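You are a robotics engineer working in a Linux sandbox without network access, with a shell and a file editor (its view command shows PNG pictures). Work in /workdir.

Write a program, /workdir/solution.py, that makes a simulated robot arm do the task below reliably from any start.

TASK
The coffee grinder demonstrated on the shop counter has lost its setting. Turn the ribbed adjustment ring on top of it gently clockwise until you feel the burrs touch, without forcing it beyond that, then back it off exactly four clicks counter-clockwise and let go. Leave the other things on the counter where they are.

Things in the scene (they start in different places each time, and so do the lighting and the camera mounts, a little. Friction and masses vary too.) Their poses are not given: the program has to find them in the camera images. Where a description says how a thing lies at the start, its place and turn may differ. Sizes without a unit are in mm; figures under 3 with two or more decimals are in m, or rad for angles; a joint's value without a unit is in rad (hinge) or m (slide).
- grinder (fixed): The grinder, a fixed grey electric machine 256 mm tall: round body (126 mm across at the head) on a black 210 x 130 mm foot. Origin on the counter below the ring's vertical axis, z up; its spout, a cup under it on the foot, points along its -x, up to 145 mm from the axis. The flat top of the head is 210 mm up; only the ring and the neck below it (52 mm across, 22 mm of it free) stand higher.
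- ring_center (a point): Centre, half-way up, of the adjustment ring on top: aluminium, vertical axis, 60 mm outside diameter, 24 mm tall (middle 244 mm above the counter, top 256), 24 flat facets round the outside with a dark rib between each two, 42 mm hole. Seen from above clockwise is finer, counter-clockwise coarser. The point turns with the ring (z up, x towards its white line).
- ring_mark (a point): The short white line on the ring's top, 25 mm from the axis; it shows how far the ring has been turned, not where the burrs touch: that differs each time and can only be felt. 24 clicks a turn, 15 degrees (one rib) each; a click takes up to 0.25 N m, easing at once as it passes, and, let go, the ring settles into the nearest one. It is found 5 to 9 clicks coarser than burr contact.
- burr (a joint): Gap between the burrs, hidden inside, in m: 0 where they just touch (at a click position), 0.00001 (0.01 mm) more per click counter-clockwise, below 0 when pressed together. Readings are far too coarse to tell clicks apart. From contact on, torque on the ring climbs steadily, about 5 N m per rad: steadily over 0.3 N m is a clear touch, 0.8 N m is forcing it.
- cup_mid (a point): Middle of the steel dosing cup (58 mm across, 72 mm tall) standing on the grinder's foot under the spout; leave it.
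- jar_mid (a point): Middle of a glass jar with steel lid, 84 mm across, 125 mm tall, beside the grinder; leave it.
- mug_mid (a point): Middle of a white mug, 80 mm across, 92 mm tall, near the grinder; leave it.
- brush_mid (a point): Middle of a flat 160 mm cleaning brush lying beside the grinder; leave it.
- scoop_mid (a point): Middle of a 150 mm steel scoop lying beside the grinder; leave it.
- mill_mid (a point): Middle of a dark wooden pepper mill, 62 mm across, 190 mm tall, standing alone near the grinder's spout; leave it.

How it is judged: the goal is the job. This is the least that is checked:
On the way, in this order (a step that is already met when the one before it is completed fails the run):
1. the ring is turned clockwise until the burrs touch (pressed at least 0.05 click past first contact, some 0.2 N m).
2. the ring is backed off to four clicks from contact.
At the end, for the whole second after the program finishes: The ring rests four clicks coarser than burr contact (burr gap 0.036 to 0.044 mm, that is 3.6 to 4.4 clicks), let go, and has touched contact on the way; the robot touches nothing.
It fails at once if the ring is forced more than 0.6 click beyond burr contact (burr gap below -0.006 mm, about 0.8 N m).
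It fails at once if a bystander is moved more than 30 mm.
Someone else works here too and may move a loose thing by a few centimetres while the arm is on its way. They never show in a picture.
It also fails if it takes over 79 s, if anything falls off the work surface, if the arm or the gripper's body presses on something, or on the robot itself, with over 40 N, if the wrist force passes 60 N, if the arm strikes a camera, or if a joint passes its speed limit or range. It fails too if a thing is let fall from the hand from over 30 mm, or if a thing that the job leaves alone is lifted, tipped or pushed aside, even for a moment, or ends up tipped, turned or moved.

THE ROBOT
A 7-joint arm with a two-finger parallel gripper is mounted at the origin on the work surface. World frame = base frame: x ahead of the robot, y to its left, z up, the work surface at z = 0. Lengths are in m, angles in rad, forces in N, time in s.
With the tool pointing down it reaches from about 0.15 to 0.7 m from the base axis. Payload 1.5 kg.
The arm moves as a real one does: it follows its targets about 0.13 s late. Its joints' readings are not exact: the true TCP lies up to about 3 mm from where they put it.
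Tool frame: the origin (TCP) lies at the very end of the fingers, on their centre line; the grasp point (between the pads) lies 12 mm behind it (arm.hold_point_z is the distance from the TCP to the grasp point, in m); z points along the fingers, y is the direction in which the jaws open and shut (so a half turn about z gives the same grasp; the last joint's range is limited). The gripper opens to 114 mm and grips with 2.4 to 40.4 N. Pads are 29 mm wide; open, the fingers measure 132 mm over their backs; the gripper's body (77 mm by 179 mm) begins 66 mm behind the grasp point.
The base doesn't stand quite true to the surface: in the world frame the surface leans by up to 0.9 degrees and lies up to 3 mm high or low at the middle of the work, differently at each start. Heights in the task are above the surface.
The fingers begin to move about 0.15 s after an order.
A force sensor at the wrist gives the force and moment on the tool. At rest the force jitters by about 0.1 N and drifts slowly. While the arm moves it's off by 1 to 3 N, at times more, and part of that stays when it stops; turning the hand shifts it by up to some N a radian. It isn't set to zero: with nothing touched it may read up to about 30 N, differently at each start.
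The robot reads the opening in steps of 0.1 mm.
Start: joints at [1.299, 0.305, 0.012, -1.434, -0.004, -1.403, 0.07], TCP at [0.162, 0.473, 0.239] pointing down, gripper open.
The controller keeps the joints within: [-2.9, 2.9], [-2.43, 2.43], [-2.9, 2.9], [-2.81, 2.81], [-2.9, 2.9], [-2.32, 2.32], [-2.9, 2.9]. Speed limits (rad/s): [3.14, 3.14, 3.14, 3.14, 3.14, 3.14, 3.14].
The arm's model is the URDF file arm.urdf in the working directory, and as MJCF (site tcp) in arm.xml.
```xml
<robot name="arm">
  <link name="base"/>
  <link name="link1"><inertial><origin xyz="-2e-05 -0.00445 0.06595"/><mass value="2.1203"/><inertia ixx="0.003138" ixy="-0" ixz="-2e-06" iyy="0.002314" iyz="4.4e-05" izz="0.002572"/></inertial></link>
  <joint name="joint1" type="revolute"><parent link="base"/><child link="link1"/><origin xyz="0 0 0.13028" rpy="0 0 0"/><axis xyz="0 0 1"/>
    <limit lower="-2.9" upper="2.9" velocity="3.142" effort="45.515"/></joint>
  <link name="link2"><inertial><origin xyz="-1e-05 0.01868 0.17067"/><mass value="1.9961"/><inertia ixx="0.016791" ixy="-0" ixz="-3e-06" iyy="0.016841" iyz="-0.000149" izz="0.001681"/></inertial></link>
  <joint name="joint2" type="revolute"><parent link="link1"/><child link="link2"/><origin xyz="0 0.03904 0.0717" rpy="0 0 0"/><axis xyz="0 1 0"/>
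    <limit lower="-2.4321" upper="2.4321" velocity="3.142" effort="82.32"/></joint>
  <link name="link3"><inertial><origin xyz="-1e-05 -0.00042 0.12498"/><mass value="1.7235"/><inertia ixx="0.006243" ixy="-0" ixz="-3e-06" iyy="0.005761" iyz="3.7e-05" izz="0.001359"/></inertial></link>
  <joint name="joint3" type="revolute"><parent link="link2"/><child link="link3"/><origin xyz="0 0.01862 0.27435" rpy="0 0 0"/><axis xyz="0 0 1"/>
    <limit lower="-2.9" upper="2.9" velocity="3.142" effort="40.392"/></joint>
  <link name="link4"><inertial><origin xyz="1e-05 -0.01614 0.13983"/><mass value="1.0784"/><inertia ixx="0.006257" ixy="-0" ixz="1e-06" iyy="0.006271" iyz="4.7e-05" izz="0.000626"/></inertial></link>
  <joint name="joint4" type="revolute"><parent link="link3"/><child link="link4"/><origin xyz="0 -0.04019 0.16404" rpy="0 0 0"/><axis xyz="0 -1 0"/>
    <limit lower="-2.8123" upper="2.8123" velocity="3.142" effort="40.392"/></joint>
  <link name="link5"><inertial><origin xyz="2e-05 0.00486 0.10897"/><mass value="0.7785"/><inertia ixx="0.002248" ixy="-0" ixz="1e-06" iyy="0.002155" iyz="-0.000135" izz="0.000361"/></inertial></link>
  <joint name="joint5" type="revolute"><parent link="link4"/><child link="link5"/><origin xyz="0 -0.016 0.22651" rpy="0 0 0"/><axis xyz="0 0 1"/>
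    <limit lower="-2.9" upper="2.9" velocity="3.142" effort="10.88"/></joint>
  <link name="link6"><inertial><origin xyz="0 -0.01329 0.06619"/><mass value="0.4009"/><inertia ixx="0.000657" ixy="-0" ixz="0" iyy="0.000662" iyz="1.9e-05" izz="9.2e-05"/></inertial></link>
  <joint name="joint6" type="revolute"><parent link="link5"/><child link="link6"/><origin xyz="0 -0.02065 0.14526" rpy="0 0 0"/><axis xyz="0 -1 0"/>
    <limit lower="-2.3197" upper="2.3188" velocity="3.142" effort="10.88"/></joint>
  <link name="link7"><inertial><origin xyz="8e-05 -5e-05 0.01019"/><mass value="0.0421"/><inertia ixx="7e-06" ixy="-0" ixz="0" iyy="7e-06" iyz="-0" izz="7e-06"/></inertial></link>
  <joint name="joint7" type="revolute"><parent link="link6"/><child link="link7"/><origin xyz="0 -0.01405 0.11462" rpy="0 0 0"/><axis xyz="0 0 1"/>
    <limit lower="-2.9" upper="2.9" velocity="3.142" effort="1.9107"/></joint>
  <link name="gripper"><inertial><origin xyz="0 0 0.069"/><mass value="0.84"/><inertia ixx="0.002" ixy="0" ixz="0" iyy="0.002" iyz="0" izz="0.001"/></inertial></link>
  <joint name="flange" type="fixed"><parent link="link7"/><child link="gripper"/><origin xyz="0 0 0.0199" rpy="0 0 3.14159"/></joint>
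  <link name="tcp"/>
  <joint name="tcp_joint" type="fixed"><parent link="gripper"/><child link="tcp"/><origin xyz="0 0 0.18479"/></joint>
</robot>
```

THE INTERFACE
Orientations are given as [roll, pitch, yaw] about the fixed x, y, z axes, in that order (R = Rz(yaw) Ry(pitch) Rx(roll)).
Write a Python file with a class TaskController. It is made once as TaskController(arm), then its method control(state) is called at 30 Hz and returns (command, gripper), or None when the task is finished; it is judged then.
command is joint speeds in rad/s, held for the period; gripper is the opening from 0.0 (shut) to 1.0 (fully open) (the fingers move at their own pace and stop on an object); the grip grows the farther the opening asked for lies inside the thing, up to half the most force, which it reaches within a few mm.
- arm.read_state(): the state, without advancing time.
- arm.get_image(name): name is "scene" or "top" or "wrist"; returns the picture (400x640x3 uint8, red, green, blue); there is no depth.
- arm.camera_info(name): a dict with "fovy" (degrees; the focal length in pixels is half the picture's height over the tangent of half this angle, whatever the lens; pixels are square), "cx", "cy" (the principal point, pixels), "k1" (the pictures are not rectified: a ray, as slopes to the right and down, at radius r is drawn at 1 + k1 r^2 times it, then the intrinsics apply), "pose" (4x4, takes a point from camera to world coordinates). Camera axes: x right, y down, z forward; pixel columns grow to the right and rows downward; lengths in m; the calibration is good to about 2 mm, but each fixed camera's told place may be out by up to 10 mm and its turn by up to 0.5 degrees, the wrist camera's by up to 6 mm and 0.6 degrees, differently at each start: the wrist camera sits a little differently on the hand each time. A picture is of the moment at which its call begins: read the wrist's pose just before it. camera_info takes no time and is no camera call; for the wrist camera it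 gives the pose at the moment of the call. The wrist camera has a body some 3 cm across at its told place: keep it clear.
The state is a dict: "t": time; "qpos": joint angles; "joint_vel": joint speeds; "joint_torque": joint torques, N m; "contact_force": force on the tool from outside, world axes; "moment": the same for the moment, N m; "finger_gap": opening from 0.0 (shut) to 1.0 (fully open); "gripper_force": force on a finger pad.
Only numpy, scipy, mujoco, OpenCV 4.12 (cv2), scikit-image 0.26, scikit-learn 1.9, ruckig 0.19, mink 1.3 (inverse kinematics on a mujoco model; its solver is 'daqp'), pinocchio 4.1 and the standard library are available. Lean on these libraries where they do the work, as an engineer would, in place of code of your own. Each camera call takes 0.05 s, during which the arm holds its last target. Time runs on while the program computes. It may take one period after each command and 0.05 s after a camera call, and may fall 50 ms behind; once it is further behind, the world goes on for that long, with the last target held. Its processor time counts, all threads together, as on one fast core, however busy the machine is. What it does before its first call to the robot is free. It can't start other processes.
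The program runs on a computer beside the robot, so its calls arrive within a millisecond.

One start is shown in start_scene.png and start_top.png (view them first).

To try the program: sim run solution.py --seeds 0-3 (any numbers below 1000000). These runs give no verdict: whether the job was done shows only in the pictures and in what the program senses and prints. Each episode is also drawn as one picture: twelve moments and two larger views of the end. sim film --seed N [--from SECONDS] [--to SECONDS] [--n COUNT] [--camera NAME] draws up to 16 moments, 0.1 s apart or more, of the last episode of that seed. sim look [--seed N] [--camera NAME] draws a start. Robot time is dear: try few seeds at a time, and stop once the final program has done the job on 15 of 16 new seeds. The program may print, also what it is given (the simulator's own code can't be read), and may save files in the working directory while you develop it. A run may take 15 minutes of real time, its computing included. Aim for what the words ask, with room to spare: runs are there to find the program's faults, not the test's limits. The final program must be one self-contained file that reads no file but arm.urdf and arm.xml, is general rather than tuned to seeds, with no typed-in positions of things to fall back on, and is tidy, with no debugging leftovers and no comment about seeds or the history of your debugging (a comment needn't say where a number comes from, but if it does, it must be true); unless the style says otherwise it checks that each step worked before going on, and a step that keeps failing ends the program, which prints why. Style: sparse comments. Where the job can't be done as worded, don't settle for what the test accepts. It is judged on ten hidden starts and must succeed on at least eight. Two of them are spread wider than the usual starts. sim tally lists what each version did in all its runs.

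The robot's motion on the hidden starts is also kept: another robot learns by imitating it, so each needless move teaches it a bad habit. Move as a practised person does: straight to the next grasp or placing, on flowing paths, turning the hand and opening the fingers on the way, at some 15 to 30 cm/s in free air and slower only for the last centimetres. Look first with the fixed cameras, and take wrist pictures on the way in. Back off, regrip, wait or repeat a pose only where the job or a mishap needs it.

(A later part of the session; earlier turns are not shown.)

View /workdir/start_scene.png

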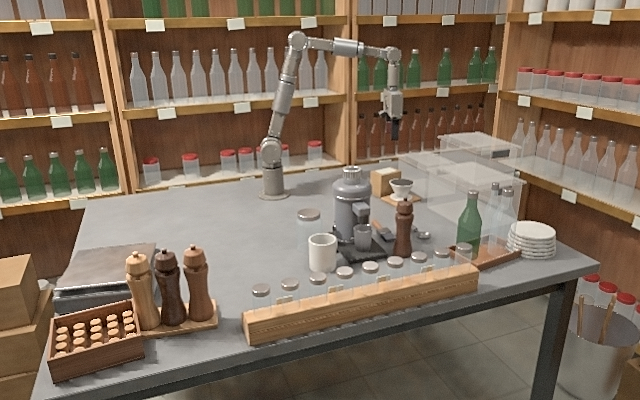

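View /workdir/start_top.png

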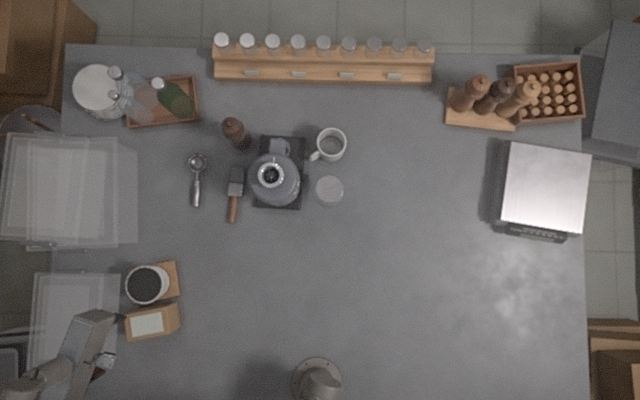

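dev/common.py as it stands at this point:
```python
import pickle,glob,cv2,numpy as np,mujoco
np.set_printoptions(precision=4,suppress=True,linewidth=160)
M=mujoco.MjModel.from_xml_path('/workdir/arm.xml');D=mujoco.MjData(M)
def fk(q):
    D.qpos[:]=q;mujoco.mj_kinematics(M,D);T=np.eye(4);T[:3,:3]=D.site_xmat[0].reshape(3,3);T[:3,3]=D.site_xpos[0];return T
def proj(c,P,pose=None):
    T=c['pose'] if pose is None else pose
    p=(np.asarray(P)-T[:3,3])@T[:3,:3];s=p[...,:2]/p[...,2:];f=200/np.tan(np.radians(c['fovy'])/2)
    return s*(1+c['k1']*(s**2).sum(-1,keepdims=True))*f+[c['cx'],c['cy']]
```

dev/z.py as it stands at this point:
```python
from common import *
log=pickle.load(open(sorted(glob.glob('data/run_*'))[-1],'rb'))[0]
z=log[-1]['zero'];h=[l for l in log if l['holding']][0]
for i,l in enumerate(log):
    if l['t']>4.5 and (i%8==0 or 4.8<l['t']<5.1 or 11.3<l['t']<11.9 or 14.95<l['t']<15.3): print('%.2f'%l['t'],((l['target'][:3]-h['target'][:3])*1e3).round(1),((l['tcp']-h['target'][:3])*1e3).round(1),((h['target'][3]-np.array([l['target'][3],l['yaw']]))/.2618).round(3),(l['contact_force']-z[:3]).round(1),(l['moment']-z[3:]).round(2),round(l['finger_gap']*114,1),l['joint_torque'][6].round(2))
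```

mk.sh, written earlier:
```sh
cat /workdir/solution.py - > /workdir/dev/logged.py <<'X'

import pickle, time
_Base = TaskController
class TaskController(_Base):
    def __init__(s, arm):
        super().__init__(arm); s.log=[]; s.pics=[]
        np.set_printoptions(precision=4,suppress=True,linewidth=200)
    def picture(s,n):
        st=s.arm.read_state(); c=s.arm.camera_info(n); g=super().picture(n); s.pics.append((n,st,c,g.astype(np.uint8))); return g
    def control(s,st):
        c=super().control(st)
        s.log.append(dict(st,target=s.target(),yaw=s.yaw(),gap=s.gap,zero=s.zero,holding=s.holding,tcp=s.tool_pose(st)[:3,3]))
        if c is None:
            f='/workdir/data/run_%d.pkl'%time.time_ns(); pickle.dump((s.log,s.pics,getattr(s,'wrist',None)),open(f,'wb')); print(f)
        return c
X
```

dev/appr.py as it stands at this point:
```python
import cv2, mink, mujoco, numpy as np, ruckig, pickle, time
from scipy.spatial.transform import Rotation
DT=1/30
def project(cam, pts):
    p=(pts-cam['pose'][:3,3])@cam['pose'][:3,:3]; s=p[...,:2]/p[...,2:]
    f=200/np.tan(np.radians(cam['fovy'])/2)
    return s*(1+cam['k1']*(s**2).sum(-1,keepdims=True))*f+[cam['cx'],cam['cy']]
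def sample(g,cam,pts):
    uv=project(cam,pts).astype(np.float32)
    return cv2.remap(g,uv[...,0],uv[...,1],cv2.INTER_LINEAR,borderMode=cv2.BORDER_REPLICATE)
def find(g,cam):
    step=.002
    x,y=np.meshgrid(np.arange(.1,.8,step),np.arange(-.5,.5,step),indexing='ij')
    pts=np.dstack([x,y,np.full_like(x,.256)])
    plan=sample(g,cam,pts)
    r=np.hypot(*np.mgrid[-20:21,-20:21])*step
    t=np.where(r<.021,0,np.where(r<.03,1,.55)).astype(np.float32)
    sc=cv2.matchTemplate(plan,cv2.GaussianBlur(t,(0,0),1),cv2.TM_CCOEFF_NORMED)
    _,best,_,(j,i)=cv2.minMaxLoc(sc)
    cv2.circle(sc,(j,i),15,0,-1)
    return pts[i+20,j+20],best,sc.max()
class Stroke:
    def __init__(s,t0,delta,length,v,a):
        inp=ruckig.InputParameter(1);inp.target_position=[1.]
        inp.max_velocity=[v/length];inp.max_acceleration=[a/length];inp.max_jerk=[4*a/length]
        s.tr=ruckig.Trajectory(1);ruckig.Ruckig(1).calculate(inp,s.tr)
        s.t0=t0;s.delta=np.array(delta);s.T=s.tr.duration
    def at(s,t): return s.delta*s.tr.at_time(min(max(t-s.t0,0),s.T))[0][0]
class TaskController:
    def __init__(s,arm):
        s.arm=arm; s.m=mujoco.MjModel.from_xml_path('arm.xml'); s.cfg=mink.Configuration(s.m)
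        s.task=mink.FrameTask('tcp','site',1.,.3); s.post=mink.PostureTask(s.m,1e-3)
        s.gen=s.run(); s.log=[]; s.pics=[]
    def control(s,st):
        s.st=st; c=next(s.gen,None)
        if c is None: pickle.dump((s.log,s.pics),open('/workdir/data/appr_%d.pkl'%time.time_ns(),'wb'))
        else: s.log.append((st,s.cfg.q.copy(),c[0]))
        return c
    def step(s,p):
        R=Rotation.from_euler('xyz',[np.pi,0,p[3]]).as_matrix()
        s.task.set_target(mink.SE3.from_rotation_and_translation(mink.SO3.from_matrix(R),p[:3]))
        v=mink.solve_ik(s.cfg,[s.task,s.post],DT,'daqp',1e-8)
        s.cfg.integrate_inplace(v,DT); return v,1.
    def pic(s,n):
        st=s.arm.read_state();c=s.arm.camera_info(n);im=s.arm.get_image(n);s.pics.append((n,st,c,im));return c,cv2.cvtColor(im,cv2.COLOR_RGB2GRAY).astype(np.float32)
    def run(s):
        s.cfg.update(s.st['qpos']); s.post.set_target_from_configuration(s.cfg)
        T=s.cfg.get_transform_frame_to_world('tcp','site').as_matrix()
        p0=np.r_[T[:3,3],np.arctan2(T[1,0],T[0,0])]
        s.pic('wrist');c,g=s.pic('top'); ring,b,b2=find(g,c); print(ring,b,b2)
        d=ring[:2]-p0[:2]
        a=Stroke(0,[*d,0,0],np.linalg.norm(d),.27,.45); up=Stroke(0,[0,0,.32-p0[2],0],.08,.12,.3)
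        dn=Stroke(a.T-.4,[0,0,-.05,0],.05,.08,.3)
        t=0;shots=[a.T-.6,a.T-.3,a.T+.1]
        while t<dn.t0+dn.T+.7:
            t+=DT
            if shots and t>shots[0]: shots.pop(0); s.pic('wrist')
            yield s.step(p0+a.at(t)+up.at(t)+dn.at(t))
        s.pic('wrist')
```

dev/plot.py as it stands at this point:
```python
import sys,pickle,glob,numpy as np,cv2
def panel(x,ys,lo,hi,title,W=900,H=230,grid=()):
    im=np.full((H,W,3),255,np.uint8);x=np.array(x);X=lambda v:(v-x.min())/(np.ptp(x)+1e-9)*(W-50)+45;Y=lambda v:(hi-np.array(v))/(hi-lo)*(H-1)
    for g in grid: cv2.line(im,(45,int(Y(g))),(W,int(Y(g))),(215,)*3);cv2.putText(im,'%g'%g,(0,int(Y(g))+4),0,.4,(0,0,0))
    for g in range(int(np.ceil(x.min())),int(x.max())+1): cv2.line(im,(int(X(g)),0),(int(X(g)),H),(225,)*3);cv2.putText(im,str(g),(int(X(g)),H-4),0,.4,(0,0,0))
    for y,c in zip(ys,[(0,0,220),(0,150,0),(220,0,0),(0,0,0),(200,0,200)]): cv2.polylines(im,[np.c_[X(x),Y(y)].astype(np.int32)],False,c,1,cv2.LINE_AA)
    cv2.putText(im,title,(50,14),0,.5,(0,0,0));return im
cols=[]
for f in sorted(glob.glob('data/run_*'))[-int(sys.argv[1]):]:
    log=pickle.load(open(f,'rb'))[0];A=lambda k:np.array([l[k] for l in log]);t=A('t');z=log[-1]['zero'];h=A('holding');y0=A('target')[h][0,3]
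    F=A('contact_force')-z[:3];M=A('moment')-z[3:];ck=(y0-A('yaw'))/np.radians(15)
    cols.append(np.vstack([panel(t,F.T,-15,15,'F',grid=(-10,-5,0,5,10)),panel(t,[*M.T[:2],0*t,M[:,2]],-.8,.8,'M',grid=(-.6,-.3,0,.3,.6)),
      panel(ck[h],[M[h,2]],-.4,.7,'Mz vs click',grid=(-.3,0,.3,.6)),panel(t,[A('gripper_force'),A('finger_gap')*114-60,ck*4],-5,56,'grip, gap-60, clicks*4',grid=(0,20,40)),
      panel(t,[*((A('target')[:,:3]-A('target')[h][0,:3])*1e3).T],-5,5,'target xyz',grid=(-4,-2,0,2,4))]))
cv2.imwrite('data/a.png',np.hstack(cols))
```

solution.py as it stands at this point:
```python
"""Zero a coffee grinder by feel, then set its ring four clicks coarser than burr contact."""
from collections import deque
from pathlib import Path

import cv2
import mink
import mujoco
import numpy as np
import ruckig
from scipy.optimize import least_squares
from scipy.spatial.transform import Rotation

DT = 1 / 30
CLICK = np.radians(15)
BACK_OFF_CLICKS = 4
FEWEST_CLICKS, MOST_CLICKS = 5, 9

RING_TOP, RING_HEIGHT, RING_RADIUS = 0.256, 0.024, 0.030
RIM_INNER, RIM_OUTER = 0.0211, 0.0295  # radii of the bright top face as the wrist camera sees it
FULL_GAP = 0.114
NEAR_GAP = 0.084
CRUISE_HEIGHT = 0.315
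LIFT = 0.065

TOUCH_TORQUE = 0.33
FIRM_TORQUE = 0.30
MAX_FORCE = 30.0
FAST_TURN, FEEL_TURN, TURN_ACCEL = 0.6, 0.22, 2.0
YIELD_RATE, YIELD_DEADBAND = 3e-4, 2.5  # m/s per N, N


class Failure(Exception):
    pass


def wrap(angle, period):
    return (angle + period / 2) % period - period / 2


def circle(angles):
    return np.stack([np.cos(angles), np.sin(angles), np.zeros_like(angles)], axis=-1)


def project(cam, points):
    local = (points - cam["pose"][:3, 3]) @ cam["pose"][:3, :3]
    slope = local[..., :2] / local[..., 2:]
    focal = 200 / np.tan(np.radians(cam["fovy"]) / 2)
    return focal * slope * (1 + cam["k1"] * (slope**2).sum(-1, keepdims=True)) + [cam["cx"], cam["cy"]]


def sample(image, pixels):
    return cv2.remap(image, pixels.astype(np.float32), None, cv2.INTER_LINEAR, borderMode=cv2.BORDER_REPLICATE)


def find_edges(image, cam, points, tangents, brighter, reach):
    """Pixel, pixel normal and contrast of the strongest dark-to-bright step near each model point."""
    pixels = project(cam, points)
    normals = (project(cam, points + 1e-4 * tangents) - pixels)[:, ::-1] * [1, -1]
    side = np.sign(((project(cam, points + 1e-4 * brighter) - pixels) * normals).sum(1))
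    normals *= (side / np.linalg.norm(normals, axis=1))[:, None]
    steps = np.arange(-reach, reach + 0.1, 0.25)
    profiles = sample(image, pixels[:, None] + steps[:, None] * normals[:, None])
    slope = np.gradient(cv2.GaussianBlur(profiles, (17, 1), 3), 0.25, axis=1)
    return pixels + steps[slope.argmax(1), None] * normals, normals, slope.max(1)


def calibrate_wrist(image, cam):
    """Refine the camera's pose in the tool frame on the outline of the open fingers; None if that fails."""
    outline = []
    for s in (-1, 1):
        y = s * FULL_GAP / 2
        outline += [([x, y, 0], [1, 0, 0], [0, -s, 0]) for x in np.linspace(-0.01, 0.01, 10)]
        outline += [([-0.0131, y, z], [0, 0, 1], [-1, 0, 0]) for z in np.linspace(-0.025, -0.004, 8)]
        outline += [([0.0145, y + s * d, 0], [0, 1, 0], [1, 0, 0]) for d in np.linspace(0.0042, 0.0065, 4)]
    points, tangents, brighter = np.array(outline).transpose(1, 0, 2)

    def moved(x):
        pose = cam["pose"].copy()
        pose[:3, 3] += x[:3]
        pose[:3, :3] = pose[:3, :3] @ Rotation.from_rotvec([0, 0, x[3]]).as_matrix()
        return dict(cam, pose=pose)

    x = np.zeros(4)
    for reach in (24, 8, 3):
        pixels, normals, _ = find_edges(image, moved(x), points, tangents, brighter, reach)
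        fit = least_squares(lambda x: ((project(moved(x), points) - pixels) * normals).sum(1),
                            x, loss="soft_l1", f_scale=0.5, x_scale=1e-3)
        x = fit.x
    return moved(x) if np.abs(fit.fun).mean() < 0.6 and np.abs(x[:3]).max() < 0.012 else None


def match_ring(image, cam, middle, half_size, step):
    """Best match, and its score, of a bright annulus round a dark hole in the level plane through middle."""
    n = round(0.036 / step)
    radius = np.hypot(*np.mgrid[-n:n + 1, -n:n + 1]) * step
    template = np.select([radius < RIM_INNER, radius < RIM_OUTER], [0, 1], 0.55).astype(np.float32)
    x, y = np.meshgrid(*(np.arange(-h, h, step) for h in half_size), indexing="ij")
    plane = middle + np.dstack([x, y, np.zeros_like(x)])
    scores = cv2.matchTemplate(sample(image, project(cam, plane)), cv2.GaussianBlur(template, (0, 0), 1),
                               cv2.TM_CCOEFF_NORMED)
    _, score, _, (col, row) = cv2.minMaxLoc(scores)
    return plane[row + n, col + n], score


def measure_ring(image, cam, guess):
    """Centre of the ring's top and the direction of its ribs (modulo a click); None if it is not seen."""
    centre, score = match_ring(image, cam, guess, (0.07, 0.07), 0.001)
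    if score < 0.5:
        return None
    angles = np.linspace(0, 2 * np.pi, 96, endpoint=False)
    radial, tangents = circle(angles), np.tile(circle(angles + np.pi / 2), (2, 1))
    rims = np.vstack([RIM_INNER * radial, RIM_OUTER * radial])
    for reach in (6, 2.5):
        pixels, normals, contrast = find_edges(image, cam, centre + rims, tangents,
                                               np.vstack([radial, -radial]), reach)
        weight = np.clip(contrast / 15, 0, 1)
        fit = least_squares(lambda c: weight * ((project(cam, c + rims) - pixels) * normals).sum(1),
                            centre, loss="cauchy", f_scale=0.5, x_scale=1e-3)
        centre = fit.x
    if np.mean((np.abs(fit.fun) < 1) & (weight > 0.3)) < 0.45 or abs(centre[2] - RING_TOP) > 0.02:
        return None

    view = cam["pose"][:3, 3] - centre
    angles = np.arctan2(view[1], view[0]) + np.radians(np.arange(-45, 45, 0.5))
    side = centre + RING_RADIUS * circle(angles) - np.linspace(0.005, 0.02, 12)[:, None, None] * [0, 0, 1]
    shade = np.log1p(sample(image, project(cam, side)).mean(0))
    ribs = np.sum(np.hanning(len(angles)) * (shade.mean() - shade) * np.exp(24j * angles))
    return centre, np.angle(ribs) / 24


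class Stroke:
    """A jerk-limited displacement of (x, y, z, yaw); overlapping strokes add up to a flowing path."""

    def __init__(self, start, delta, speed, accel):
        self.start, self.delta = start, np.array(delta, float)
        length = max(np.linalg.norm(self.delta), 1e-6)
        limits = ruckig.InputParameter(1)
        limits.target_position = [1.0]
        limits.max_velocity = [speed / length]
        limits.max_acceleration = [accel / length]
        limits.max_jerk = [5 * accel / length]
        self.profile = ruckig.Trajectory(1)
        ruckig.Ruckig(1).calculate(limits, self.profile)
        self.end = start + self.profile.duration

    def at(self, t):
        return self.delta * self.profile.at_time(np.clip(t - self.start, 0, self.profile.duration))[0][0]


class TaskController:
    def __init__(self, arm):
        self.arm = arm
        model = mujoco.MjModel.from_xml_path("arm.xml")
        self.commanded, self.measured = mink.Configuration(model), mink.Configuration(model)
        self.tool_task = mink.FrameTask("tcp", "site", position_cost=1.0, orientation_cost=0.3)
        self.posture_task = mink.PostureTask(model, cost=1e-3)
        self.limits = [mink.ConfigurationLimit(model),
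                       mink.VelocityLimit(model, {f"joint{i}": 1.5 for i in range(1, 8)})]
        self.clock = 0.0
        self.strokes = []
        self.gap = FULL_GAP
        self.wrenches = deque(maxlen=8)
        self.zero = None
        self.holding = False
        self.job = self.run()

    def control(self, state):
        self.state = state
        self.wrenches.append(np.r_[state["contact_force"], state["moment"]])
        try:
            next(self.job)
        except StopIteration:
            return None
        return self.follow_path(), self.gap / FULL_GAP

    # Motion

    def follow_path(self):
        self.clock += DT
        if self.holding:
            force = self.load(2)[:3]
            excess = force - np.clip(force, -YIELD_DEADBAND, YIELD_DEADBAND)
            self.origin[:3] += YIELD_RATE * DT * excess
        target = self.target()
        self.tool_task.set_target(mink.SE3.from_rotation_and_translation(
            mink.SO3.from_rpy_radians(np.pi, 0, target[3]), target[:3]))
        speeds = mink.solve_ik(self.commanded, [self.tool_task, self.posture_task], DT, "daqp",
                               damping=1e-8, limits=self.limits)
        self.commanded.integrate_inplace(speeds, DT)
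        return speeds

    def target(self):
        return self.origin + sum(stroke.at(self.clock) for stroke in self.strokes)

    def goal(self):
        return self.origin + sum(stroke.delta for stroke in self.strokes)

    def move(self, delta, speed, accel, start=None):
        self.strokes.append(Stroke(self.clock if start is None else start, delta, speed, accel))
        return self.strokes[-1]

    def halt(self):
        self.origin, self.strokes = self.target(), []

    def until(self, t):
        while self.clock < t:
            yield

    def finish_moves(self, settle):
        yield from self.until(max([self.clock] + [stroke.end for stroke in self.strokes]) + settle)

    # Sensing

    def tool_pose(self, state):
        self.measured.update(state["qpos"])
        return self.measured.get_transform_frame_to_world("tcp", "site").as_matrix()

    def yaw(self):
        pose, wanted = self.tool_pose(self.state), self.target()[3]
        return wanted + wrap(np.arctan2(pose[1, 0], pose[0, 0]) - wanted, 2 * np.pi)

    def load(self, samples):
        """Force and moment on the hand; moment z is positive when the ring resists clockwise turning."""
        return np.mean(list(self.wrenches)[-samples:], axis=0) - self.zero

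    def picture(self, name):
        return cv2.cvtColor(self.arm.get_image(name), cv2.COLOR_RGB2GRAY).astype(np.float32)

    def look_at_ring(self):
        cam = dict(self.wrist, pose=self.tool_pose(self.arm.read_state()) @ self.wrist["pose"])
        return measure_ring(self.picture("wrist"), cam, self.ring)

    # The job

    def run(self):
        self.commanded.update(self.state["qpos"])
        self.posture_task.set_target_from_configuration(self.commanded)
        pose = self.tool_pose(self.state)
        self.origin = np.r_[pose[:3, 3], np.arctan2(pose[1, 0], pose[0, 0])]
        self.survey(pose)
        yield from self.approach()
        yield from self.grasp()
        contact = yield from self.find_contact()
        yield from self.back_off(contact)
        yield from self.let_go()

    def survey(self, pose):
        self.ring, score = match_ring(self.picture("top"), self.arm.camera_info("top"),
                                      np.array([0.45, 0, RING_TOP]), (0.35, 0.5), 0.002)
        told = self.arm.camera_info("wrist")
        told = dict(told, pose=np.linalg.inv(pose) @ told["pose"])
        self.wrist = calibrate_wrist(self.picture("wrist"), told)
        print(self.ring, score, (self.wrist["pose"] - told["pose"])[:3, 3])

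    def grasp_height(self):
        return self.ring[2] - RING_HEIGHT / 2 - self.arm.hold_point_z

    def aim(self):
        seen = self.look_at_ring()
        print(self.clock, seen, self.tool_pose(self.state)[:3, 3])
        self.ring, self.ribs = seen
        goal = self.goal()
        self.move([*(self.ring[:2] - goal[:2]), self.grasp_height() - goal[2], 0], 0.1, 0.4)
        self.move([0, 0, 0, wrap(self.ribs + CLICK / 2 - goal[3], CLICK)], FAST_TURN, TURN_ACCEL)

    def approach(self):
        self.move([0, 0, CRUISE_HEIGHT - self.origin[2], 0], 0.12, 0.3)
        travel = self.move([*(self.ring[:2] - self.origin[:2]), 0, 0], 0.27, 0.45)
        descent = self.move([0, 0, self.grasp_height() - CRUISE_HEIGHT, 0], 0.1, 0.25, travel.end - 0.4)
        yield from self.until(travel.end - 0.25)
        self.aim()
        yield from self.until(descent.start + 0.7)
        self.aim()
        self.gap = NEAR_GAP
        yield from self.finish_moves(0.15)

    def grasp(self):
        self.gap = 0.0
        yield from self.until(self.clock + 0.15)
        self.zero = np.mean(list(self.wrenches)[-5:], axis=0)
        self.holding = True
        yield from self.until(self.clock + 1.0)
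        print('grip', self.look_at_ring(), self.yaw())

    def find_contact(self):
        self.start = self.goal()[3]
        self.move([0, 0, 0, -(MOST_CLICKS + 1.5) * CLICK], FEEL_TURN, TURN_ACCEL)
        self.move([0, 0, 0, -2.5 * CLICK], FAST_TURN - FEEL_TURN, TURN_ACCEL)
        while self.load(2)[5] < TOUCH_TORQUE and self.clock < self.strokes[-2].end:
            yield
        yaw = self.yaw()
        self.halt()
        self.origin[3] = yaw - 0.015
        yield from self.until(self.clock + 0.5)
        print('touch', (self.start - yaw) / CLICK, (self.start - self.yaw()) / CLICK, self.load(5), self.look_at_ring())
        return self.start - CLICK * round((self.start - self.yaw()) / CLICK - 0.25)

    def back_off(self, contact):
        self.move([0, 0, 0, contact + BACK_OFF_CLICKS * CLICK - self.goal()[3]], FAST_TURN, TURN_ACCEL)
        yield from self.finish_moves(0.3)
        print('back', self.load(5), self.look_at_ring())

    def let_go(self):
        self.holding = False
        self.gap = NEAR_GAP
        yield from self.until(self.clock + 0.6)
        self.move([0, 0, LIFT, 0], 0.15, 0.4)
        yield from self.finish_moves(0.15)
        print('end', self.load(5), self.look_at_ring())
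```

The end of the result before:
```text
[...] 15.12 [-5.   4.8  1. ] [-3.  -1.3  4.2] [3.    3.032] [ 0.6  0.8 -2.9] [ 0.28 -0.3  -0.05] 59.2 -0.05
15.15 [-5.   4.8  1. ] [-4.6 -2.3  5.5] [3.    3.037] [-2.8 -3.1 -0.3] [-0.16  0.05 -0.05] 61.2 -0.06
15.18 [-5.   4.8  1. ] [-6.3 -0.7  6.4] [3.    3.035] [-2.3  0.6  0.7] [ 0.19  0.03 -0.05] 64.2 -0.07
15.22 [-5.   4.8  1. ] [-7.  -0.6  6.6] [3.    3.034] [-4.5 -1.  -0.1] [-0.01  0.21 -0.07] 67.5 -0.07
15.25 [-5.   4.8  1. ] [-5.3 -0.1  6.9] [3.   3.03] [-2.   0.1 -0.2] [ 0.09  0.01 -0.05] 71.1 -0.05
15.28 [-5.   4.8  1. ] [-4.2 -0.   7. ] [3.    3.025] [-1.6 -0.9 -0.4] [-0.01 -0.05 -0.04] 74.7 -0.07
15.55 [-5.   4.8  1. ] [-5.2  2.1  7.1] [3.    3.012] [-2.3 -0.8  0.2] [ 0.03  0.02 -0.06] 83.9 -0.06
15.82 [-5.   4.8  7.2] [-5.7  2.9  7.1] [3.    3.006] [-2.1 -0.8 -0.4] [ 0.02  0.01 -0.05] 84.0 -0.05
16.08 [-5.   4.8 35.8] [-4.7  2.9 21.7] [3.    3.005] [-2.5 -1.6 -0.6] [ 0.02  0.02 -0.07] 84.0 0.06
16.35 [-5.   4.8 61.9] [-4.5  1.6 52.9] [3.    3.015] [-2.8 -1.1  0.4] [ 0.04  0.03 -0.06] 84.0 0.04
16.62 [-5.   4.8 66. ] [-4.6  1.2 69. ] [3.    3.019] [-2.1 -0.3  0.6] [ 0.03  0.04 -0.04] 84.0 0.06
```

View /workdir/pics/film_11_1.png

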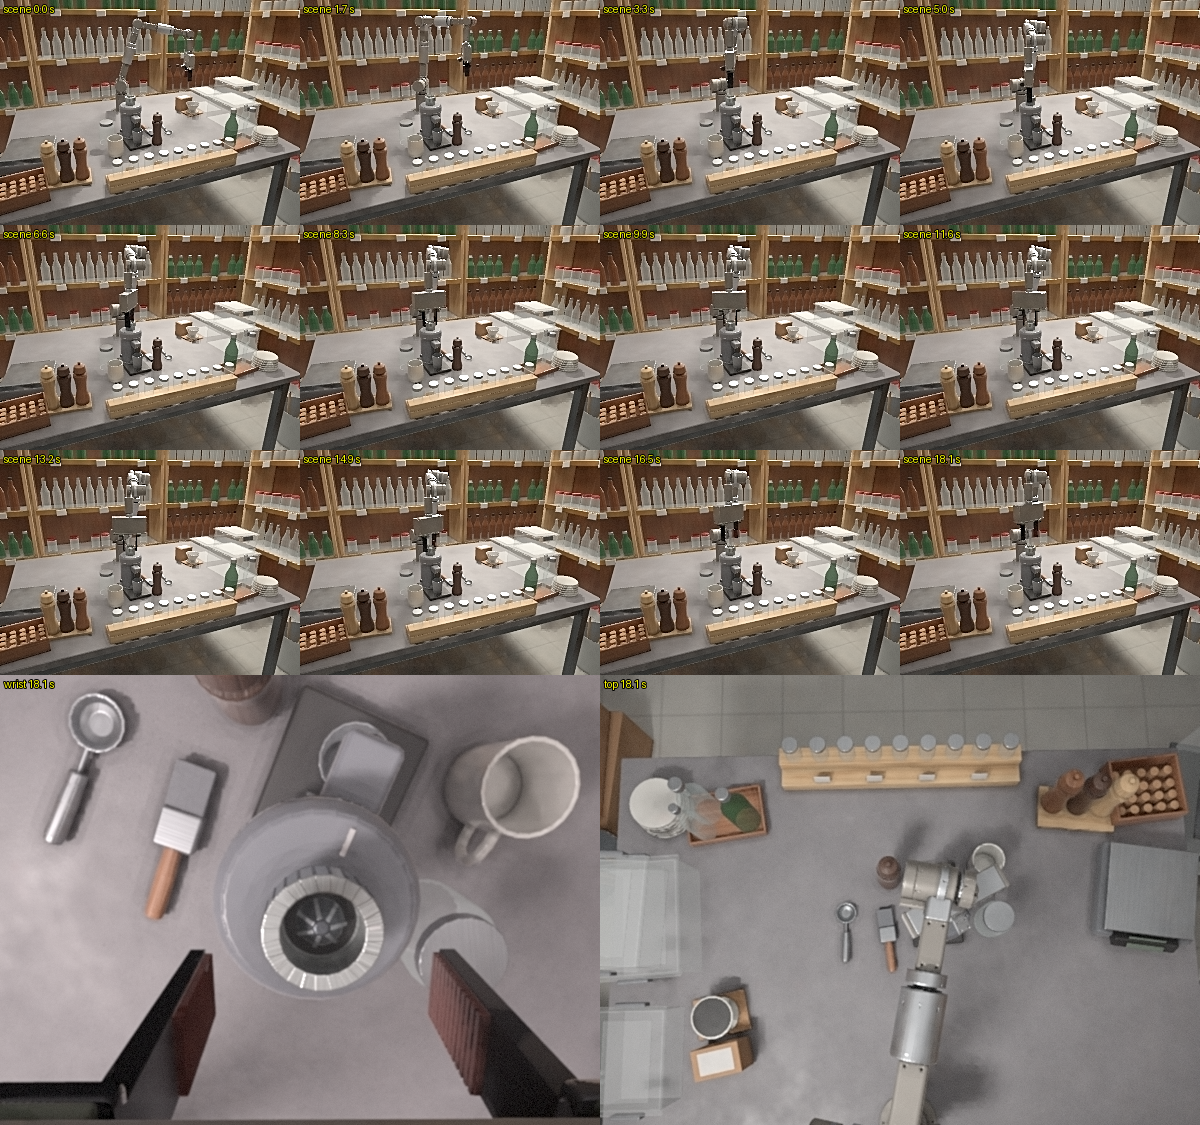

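```bash
cd /workdir; python3 - <<'E'
s=open('solution.py').read()
s=s.replace("from pathlib import Path\n","")
a=s.index("DT = 1 / 30");b=s.index("class Failure")
s=s[:a]+'''DT = 1 / 30
CLICK = np.radians(15)
BACK_OFF_CLICKS = 4
FREE_CLICKS, MAX_CLICKS = 3.5, 11  # contact lies 5 to 9 clicks from the start

RING_TOP, RING_HEIGHT, RING_RADIUS = 0.256, 0.024, 0.030
RIM_INNER, RIM_OUTER = 0.0211, 0.0295  # radii of the bright top face as the wrist camera sees it
FULL_GAP, NEAR_GAP = 0.114, 0.084
CRUISE_HEIGHT, HOVER_HEIGHT, LIFT = 0.32, 0.29, 0.06

EASE_TORQUE, TOUCH_TORQUE, STALL_TORQUE = 0.15, 0.30, 0.45
FAST_TURN, FEEL_TURN, TURN_ACCEL = 0.5, 0.26, 2.0
MAX_FORCE = 30.0
YIELD_RATE, YIELD_DEADBAND = 4e-4, 5.0  # m/s per N, N
CENTRING_GAIN = 3.0  # 1/s


'''+s[b:]
a=s.index("class TaskController")
s=s[:a]+'''class TaskController:
    def __init__(self, arm):
        self.arm = arm
        model = mujoco.MjModel.from_xml_path("arm.xml")
        self.commanded, self.measured = mink.Configuration(model), mink.Configuration(model)
        self.tool_task = mink.FrameTask("tcp", "site", position_cost=1.0, orientation_cost=0.3)
        self.posture_task = mink.PostureTask(model, cost=1e-3)
        self.limits = [mink.ConfigurationLimit(model),
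                       mink.VelocityLimit(model, {f"joint{i}": 1.5 for i in range(1, 8)})]
        self.clock = 0.0
        self.strokes = []
        self.gap = FULL_GAP
        self.wrenches = deque(maxlen=6)
        self.centring = self.holding = self.at_ring = self.failed = False
        self.job = self.run()

    def control(self, state):
        self.state = state
        self.wrenches.append(np.r_[state["contact_force"], state["moment"]])
        try:
            next(self.job)
            if not self.failed and np.linalg.norm(self.load(2)[:3]) > MAX_FORCE:
                raise Failure("the hand met an unexpected force")
        except Failure as why:
            print(f"Stopped: {why}.")
            self.failed = True
            self.halt()
            self.job = self.let_go() if self.at_ring else iter(())
        except StopIteration:
            return None
        return self.follow_path(), self.gap / FULL_GAP

    # Motion

    def follow_path(self):
        self.clock += DT
        if self.centring:
            self.origin[:2] += CENTRING_GAIN * DT * self.off_centre()
        if self.holding:
            force = self.load(2)[:3]
            self.origin[:3] += YIELD_RATE * DT * (force - np.clip(force, -YIELD_DEADBAND, YIELD_DEADBAND))
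        target = self.target()
        self.tool_task.set_target(mink.SE3.from_rotation_and_translation(
            mink.SO3.from_rpy_radians(np.pi, 0, target[3]), target[:3]))
        speeds = mink.solve_ik(self.commanded, [self.tool_task, self.posture_task], DT, "daqp",
                               damping=1e-8, limits=self.limits)
        self.commanded.integrate_inplace(speeds, DT)
        return speeds

    def target(self):
        return self.origin + sum(stroke.at(self.clock) for stroke in self.strokes)

    def goal(self):
        return self.origin + sum(stroke.delta for stroke in self.strokes)

    def move(self, delta, speed, accel, start=None):
        self.strokes.append(Stroke(self.clock if start is None else start, delta, speed, accel))
        return self.strokes[-1]

    def turn(self, angle):
        self.move([0, 0, 0, angle], FAST_TURN, TURN_ACCEL)

    def halt(self):
        self.origin, self.strokes = self.target(), []

    def moves_end(self):
        return max([self.clock] + [stroke.end for stroke in self.strokes])

    def until(self, time, done=lambda: False):
        while self.clock < time and not done():
            yield
        return done()

    # Sensing

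    def tool_pose(self, state):
        self.measured.update(state["qpos"])
        return self.measured.get_transform_frame_to_world("tcp", "site").as_matrix()

    def yaw(self):
        pose, wanted = self.tool_pose(self.state), self.target()[3]
        return wanted + wrap(np.arctan2(pose[1, 0], pose[0, 0]) - wanted, 2 * np.pi)

    def off_centre(self):
        return self.ring[:2] - self.tool_pose(self.state)[:2, 3]

    def opening(self):
        return self.state["finger_gap"] * FULL_GAP

    def load(self, samples):
        """Force and moment on the hand; moment z is positive when the ring resists clockwise turning."""
        return np.mean(list(self.wrenches)[-samples:], axis=0) - self.zero

    def picture(self, name):
        return cv2.cvtColor(self.arm.get_image(name), cv2.COLOR_RGB2GRAY).astype(np.float32)

    def look_at_ring(self):
        cam = dict(self.wrist, pose=self.tool_pose(self.arm.read_state()) @ self.wrist["pose"])
        return measure_ring(self.picture("wrist"), cam, self.ring)

    def past_click(self):
        """How far the held ring stands clockwise of the nearest click, by its ribs or else by the hand."""
        seen = self.look_at_ring()
        return wrap(self.resting_ribs - seen[1] if seen else self.resting_yaw - self.yaw(), CLICK)

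    # The job

    def run(self):
        self.commanded.update(self.state["qpos"])
        self.posture_task.set_target_from_configuration(self.commanded)
        pose = self.tool_pose(self.state)
        self.origin = np.r_[pose[:3, 3], np.arctan2(pose[1, 0], pose[0, 0])]
        self.zero = self.wrenches[-1].copy()
        self.follow_path()  # levels the model's hand without moving the arm
        self.find_ring()
        self.calibrate(pose)
        yield from self.approach()
        yield from self.grasp()
        for free_clicks in (FREE_CLICKS, 0):
            yield from self.find_contact(free_clicks)
            if (yield from self.back_off()):
                break
        else:
            raise Failure("the ring keeps slipping in the fingers")
        yield from self.let_go()
        if self.state["gripper_force"] > 1 or self.tool_pose(self.state)[2, 3] < self.ring[2]:
            print("The ring is set, but the hand did not come clear of it.")
        else:
            print(f"The ring is set {BACK_OFF_CLICKS} clicks coarser than burr contact.")

    def find_ring(self):
        for _ in range(3):
            self.ring, score = match_ring(self.picture("top"), self.arm.camera_info("top"),
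                                          np.array([0.42, 0, RING_TOP]), (0.38, 0.55), 0.002)
            if score > 0.65:
                return
        raise Failure("the top camera does not show the ring")

    def calibrate(self, pose):
        told = self.arm.camera_info("wrist")
        told = dict(told, pose=np.linalg.inv(pose) @ told["pose"])
        self.wrist = calibrate_wrist(self.picture("wrist"), told)
        if self.wrist is None:
            print("The fingers' outline is unclear; using the wrist camera's told pose.")
            self.wrist = told

    def approach(self):
        self.move([0, 0, CRUISE_HEIGHT - self.origin[2], 0], 0.12, 0.3)
        travel = self.move([*(self.ring[:2] - self.origin[:2]), 0, 0], 0.27, 0.45)
        self.move([0, 0, HOVER_HEIGHT - CRUISE_HEIGHT, 0], 0.1, 0.15, travel.end - 0.8)
        for attempt in range(5):
            yield from self.until(travel.end - 0.35 + 0.2 * attempt)
            seen = self.look_at_ring()
            if seen:
                break
        else:
            raise Failure("the wrist camera does not show the ring")
        self.ring, self.resting_ribs = seen
        self.at_ring = True

        goal = self.goal()
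        height = self.ring[2] - RING_HEIGHT / 2 - self.arm.hold_point_z
        shift = self.move([*(self.ring[:2] - goal[:2]), 0, 0], 0.1, 0.4)
        self.move([0, 0, height - goal[2], 0], 0.08, 0.2)
        self.face_facets()
        yield from self.until(max(shift.end, travel.end) + 0.1)
        self.ring, self.resting_ribs = self.look_at_ring() or seen
        self.face_facets()
        self.centring = True
        self.gap = NEAR_GAP
        yield from self.until(self.moves_end() - 0.1)

    def face_facets(self):
        self.turn(wrap(self.resting_ribs + CLICK / 2 - self.goal()[3], CLICK))

    def grasp(self):
        for _ in range(2):
            if (yield from self.until(self.clock + 2, lambda: np.linalg.norm(self.off_centre()) < 0.003)):
                self.gap = 0.0
                yield from self.until(self.clock + 1.5, lambda: self.opening() < 0.072)
                self.centring = False
                self.zero = np.mean(self.wrenches, axis=0)
                self.resting_yaw = self.yaw()
                yield from self.until(self.clock + 1.5, lambda: self.state["gripper_force"] > 15)
                yield from self.until(self.clock + 0.08)
                if self.state["gripper_force"] > 15 and abs(self.opening() - 2 * RING_RADIUS) < 0.004:
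                    self.holding = True
                    return
            self.gap = FULL_GAP
            yield from self.until(self.clock + 0.8)
            self.ring, self.resting_ribs = self.look_at_ring() or (self.ring, self.resting_ribs)
            self.face_facets()
            self.centring = True
        raise Failure("the fingers do not get a grip on the ring")

    def find_contact(self, free_clicks):
        """Turn clockwise, easing off as the torque builds, until it stays high beyond a click's short peak."""
        rate, loaded_from, deadline = 0.0, 0.0, self.clock + 25
        while True:
            clicks = (self.resting_yaw - self.yaw()) / CLICK
            torque = self.load(2)[5]
            steady = min(wrench[5] for wrench in self.wrenches) - self.zero[5]
            if torque < 0.2:
                loaded_from = clicks
            if steady > STALL_TORQUE or (steady > TOUCH_TORQUE and clicks - loaded_from > 0.2):
                print(f"The burrs touch: {steady:.2f} N m after {clicks:.2f} clicks.")
                return
            if clicks > MAX_CLICKS or self.clock > deadline:
                raise Failure(f"no burr contact felt in {clicks:.1f} clicks")
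            if 0.6 < clicks % 1 < 0.95 and abs(torque) < EASE_TORQUE:
                self.zero[5] += 0.15 * torque  # follows the sensor's drift between clicks

            if clicks < free_clicks and steady < EASE_TORQUE:
                wanted = FAST_TURN
            else:
                wanted = FEEL_TURN * np.interp(torque, [EASE_TORQUE, STALL_TORQUE], [1, 0.1])
            rate += np.clip(wanted - rate, -TURN_ACCEL * DT, TURN_ACCEL * DT)
            self.origin[3] -= rate * DT
            yield

    def back_off(self):
        """Turn back from the pressed burrs to the set click; False if the ring slipped on the way."""
        pressed = (self.past_click() + 0.2 * CLICK) % CLICK - 0.2 * CLICK
        self.turn(self.yaw() + pressed + BACK_OFF_CLICKS * CLICK - self.goal()[3])
        openings, end = [], self.moves_end() + 0.1
        while self.clock < end:
            openings.append(self.opening())
            yield
        # A facet slipping past the pads would leave the ribs looking the same, but prises the jaws apart.
        return abs(self.past_click()) < 0.25 * CLICK and np.ptp(openings) < 0.00045

    def let_go(self):
        self.centring = self.holding = False
        self.gap = max(self.gap, NEAR_GAP)
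        if (yield from self.until(self.clock + 2, lambda: self.opening() > 0.066)):
            self.move([0, 0, LIFT, 0], 0.15, 0.4)
            yield from self.until(self.moves_end() + 0.15)
'''
open('solution.py','w').write(s)
m=open('dev/mk.sh').read()
m=m.replace("    def control(s,st):","""    def look_at_ring(s):
        r=super().look_at_ring(); print('  look %.2f'%s.state['t'], r and (r[0]*1e3).round(1), r and round(r[1]/CLICK,3), 'off',(s.off_centre()*1e3).round(1),'hand',round((getattr(s,'resting_yaw',s.yaw())-s.yaw())/CLICK,3)); return r
    def past_click(s):
        r=super().past_click(); print('  past',round(r/CLICK,3)); return r
    def control(s,st):""").replace("zero=s.zero,","zero=s.zero.copy(),cmd=None if c is None else c[0],")
open('dev/mk.sh','w').write(m)
p=open('dev/plot.py').read().replace("z=log[-1]['zero'];h=A('holding');","h=A('holding');z=A('zero')[h][0];").replace("""panel(t,[*((A('target')[:,:3]-A('target')[h][0,:3])*1e3).T],-5,5,'target xyz',grid=(-4,-2,0,2,4))""","""panel(t[1:],[np.linalg.norm(np.diff(A('tcp'),axis=0),axis=1)/np.diff(t),np.diff(A('yaw'))/np.diff(t),A('tcp')[1:,2]],-.65,.65,'speed, yaw rate, z',grid=(-.3,0,.3))""").replace("W=900","W=640")
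open('dev/plot.py','w').write(p)
E
sh dev/mk.sh; sim run dev/logged.py --seeds 0-2 && python3 dev/plot.py 3
```

View /workdir/data/a.png

```text
seed 0: ran (15.4 s)
  peaks (forces smoothed over 0.04 s; joint_speed as a share of its limit): {'wrist_N': 12.17, 'joint_speed': 0.3}
  printed:
      look 2.80 [557.7  18.4 253.1] -0.365 off [ 22.7 -15.8] hand 0.0
      look 3.45 [558.   19.  253.8] -0.381 off [-1.9  1.3] hand 0.0
    The burrs touch: 0.30 N m after 6.30 clicks.
      look 9.70 [557.4  19.7 254.3] 0.302 off [ 0.9 -1.2] hand 6.297
      past 0.318
      look 12.62 [557.9  19.2 254.3] -0.407 off [ 0.5 -0. ] hand 2.023
      past 0.026
    The ring is set 4 clicks coarser than burr contact.
    /workdir/data/run_1799217036310868212.pkl
seed 1: ran (16.5 s)
  peaks (forces smoothed over 0.04 s; joint_speed as a share of its limit): {'wrist_N': 8.39, 'joint_speed': 0.33}
  printed:
      look 2.90 [497.7 -82.9 251.3] 0.347 off [ 20.6 -21.1] hand 0.0
      look 3.72 [498. -82. 252.] 0.312 off [-0.7  3. ] hand 0.0
    The burrs touch: 0.33 N m after 7.29 clicks.
      look 10.83 [497.6 -81.4 252.3] 0.018 off [-0.2 -0. ] hand 7.289
      past 0.294
      look 13.72 [497.7 -81.7 252.2] 0.268 off [-0.3 -0.6] hand 3.038
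      past 0.044
    The ring is set 4 clicks coarser than burr contact.
    /workdir/data/run_1799217037364554949.pkl
seed 2: ran (15.42 s, 0.05 s of it while the program computed)
  peaks (forces smoothed over 0.04 s; joint_speed as a share of its limit): {'wrist_N': 7.61, 'joint_speed': 0.26}
  printed:
      look 2.92 [483.1 -54.6 249.1] -0.279 off [ 21.  -19.1] hand 0.0
      look 3.63 [482.8 -53.7 249.2] -0.258 off [0.1 0.1] hand 0.0
    The burrs touch: 0.42 N m after 6.28 clicks.
      look 9.75 [482.3 -52.3 250.1] 0.418 off [ 0.3 -1.1] hand 6.284
      past 0.324
      look 12.63 [482.4 -53.2 249.8] -0.281 off [-0.  -0.7] hand 2.023
      past 0.023
    The ring is set 4 clicks coarser than burr contact.
    /workdir/data/run_1799217036945530749.pkl
seed 0 drawn, picture: /workdir/pics/film_14_0.png
seed 1 drawn, picture: /workdir/pics/film_14_1.png
seed 2 drawn, picture: /workdir/pics/film_14_2.png
3 run
```

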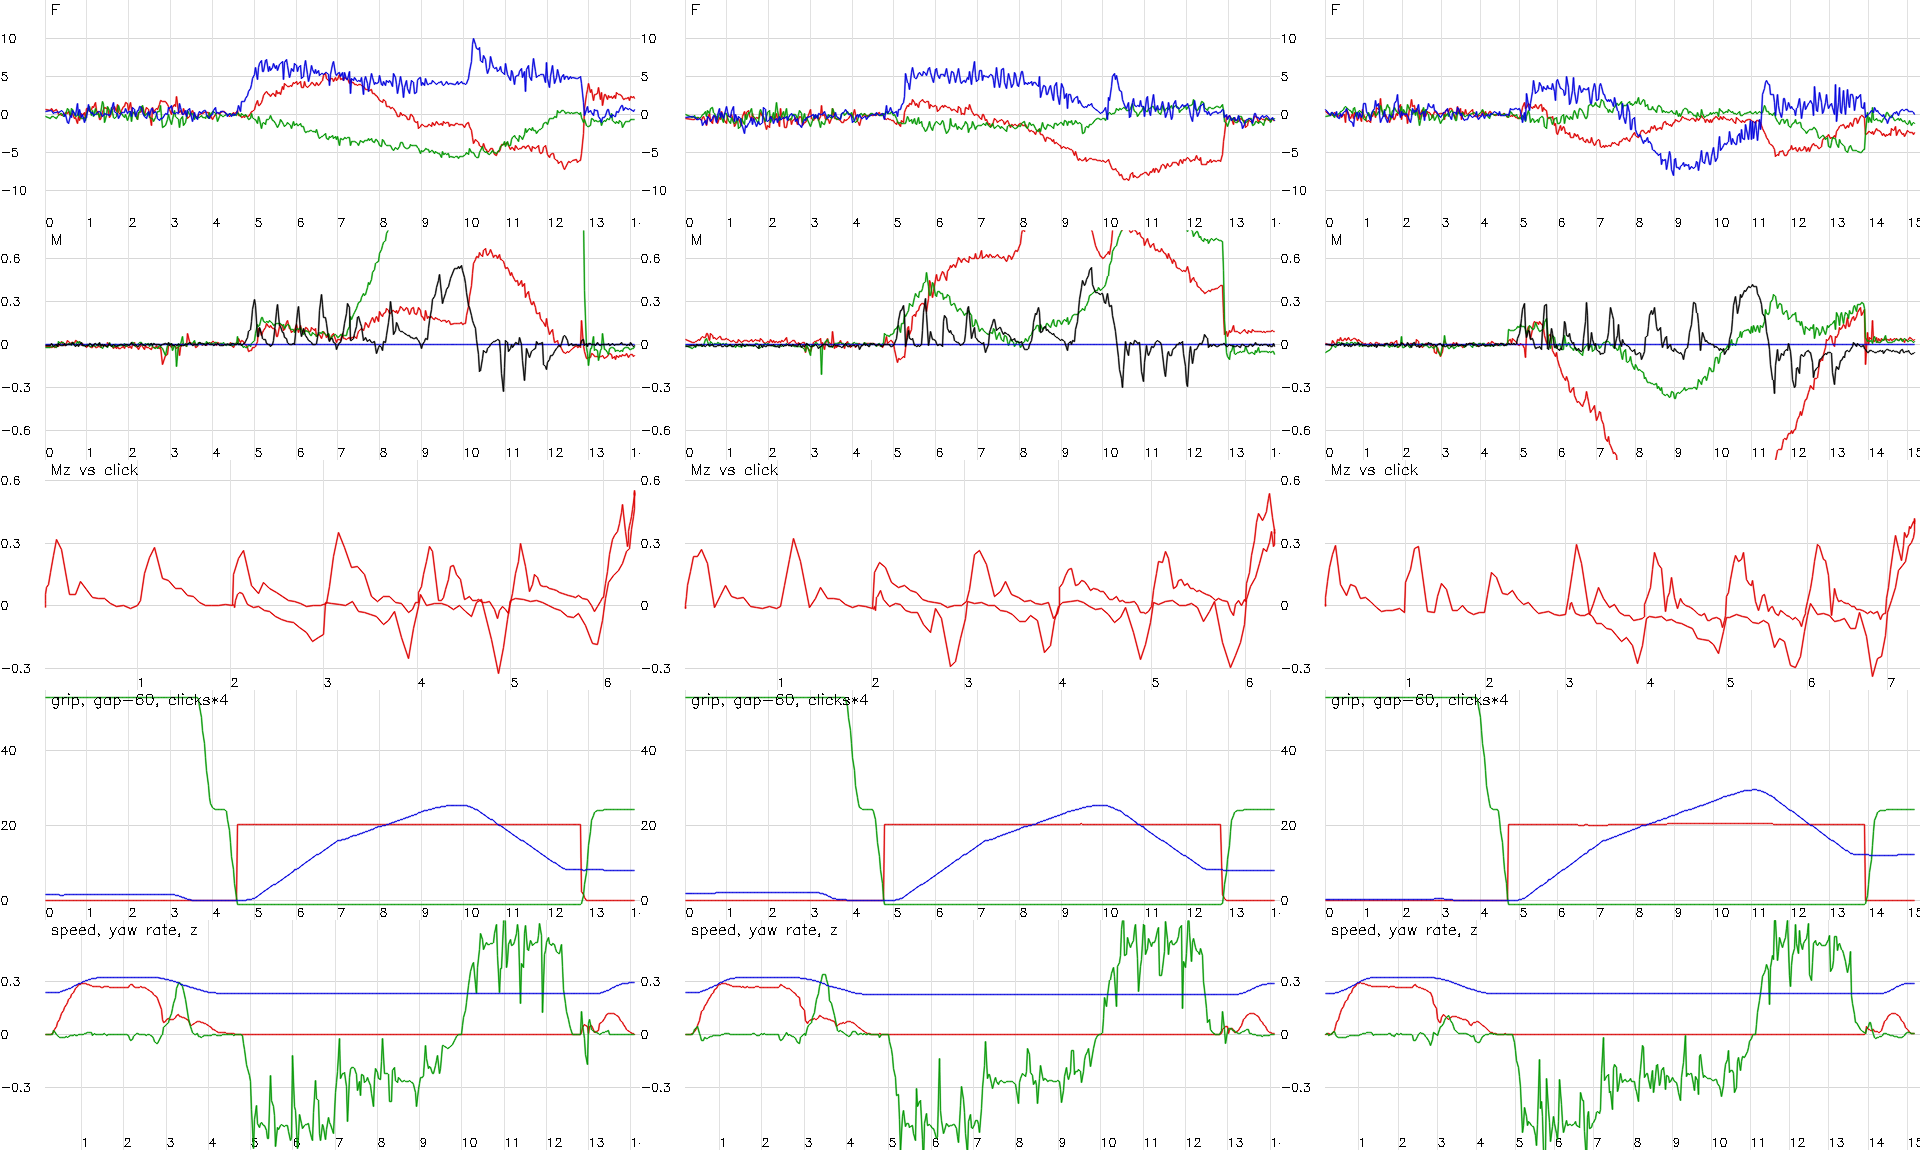

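```bash
cd /workdir; mkdir -p data/look; for s in $(seq 100 129); do for c in top wrist; do f=$(sim look --seed $s --camera $c | awk '{print $2}'); cp $f data/look/${c}_$s.png; done; done
cat > dev/z.py <<'E'
from common import *
import sys; sys.path.insert(0,'.')
import solution as S
d=pickle.load(open(sorted(glob.glob('data/grab_*'))[0],'rb'));top=d['top'][0];w=d['wrist'][0];w=dict(w,pose=np.linalg.inv(fk(d['st']['qpos']))@w['pose'])
T=[]
for s in range(100,130):
    im=cv2.imread(f'data/look/top_{s}.png');g=cv2.cvtColor(im,cv2.COLOR_BGR2GRAY).astype(np.float32)
    p,sc=S.match_ring(g,top,np.array([.42,0,.256]),(.38,.55),.002);u=S.project(top,p)
    g2=g.copy();cv2.circle(g2,tuple(u.astype(int)),16,120,-1);sc2=S.match_ring(g2,top,np.array([.42,0,.256]),(.38,.55),.002)[1]
    c=S.calibrate_wrist(cv2.cvtColor(cv2.imread(f'data/look/wrist_{s}.png'),cv2.COLOR_BGR2GRAY).astype(np.float32),w)
    print(s,p,round(sc,2),round(sc2,2),c and ((c['pose']-w['pose'])[:3,3]*1e3).round(1));T.append(cv2.getRectSubPix(im,(120,120),tuple(u)))
cv2.imwrite('data/a.png',np.vstack([np.hstack(T[i:i+10]) for i in(0,10,20)]))
E
python3 dev/z.py
```

View /workdir/data/a.png

```text
100 [0.634 0.012 0.256] 0.89 0.56 [ 2.8 -0.6  1.9]
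101 [ 0.594 -0.066  0.256] 0.9 0.6 [ 1.6 -1.2  3.4]
102 [0.45  0.098 0.256] 0.85 0.52 [-3.2 -0.3 -3.7]
103 [ 0.538 -0.01   0.256] 0.88 0.58 [ 1.7 -3.7  1.1]
104 [0.634 0.016 0.256] 0.9 0.59 [1.9 0.5 2.7]
105 [0.514 0.06  0.256] 0.9 0.64 [-2.  -5.9  2.3]
106 [ 0.6   -0.006  0.256] 0.88 0.59 [-1.3 -1.3  3.1]
107 [ 0.616 -0.09   0.256] 0.86 0.61 [-0.9 -1.9 -1. ]
108 [ 0.51  -0.08   0.256] 0.88 0.6 [ 3.3 -0.3 -2. ]
109 [0.572 0.002 0.256] 0.87 0.6 [-2.7 -6.7  2.3]
110 [ 0.468 -0.202  0.256] 0.86 0.54 [ 2.3 -1.   4.4]
111 [ 0.484 -0.022  0.256] 0.86 0.55 [ 0.8 -1.7  1.8]
112 [ 0.484 -0.062  0.256] 0.89 0.53 [-1.9 -4.2  2.5]
113 [0.46  0.036 0.256] 0.88 0.56 [-6.1 -1.8  1.7]
114 [0.464 0.048 0.256] 0.89 0.53 [ 1.  -0.8 -2. ]
115 [ 0.456 -0.032  0.256] 0.91 0.52 [-3.5 -0.4 -4.9]
116 [ 0.476 -0.036  0.256] 0.9 0.53 [-6.   2.3  0.1]
117 [ 0.518 -0.042  0.256] 0.86 0.51 [-3.1 -1.3 -3.9]
118 [ 0.474 -0.104  0.256] 0.88 0.58 [-1.5  1.  -0.6]
119 [ 0.45  -0.082  0.256] 0.9 0.58 [ 5.  -2.4  4.3]
120 [ 0.468 -0.132  0.256] 0.84 0.59 [-1.9  2.1 -0.2]
121 [0.46  0.046 0.256] 0.86 0.54 [-4.5 -4.4  3.3]
122 [ 0.512 -0.102  0.256] 0.84 0.49 [ 0.9 -1.9 -2.4]
123 [ 0.53  -0.092  0.256] 0.88 0.62 [-0.2 -0.1  3.6]
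124 [ 0.428 -0.22   0.256] 0.87 0.54 [ 2.6 -1.2 -0.7]
125 [ 0.654 -0.048  0.256] 0.85 0.56 [-1.3 -2.9  2.1]
126 [0.572 0.138 0.256] 0.87 0.49 [0.1 1.  1.1]
127 [ 0.488 -0.052  0.256] 0.87 0.52 [ 0.8  1.3 -1.3]
128 [ 0.488 -0.038  0.256] 0.86 0.6 [-5.1 -4.1  1.4]
129 [ 0.624 -0.176  0.256] 0.89 0.58 [ 1.6  1.6 -0.6]
```

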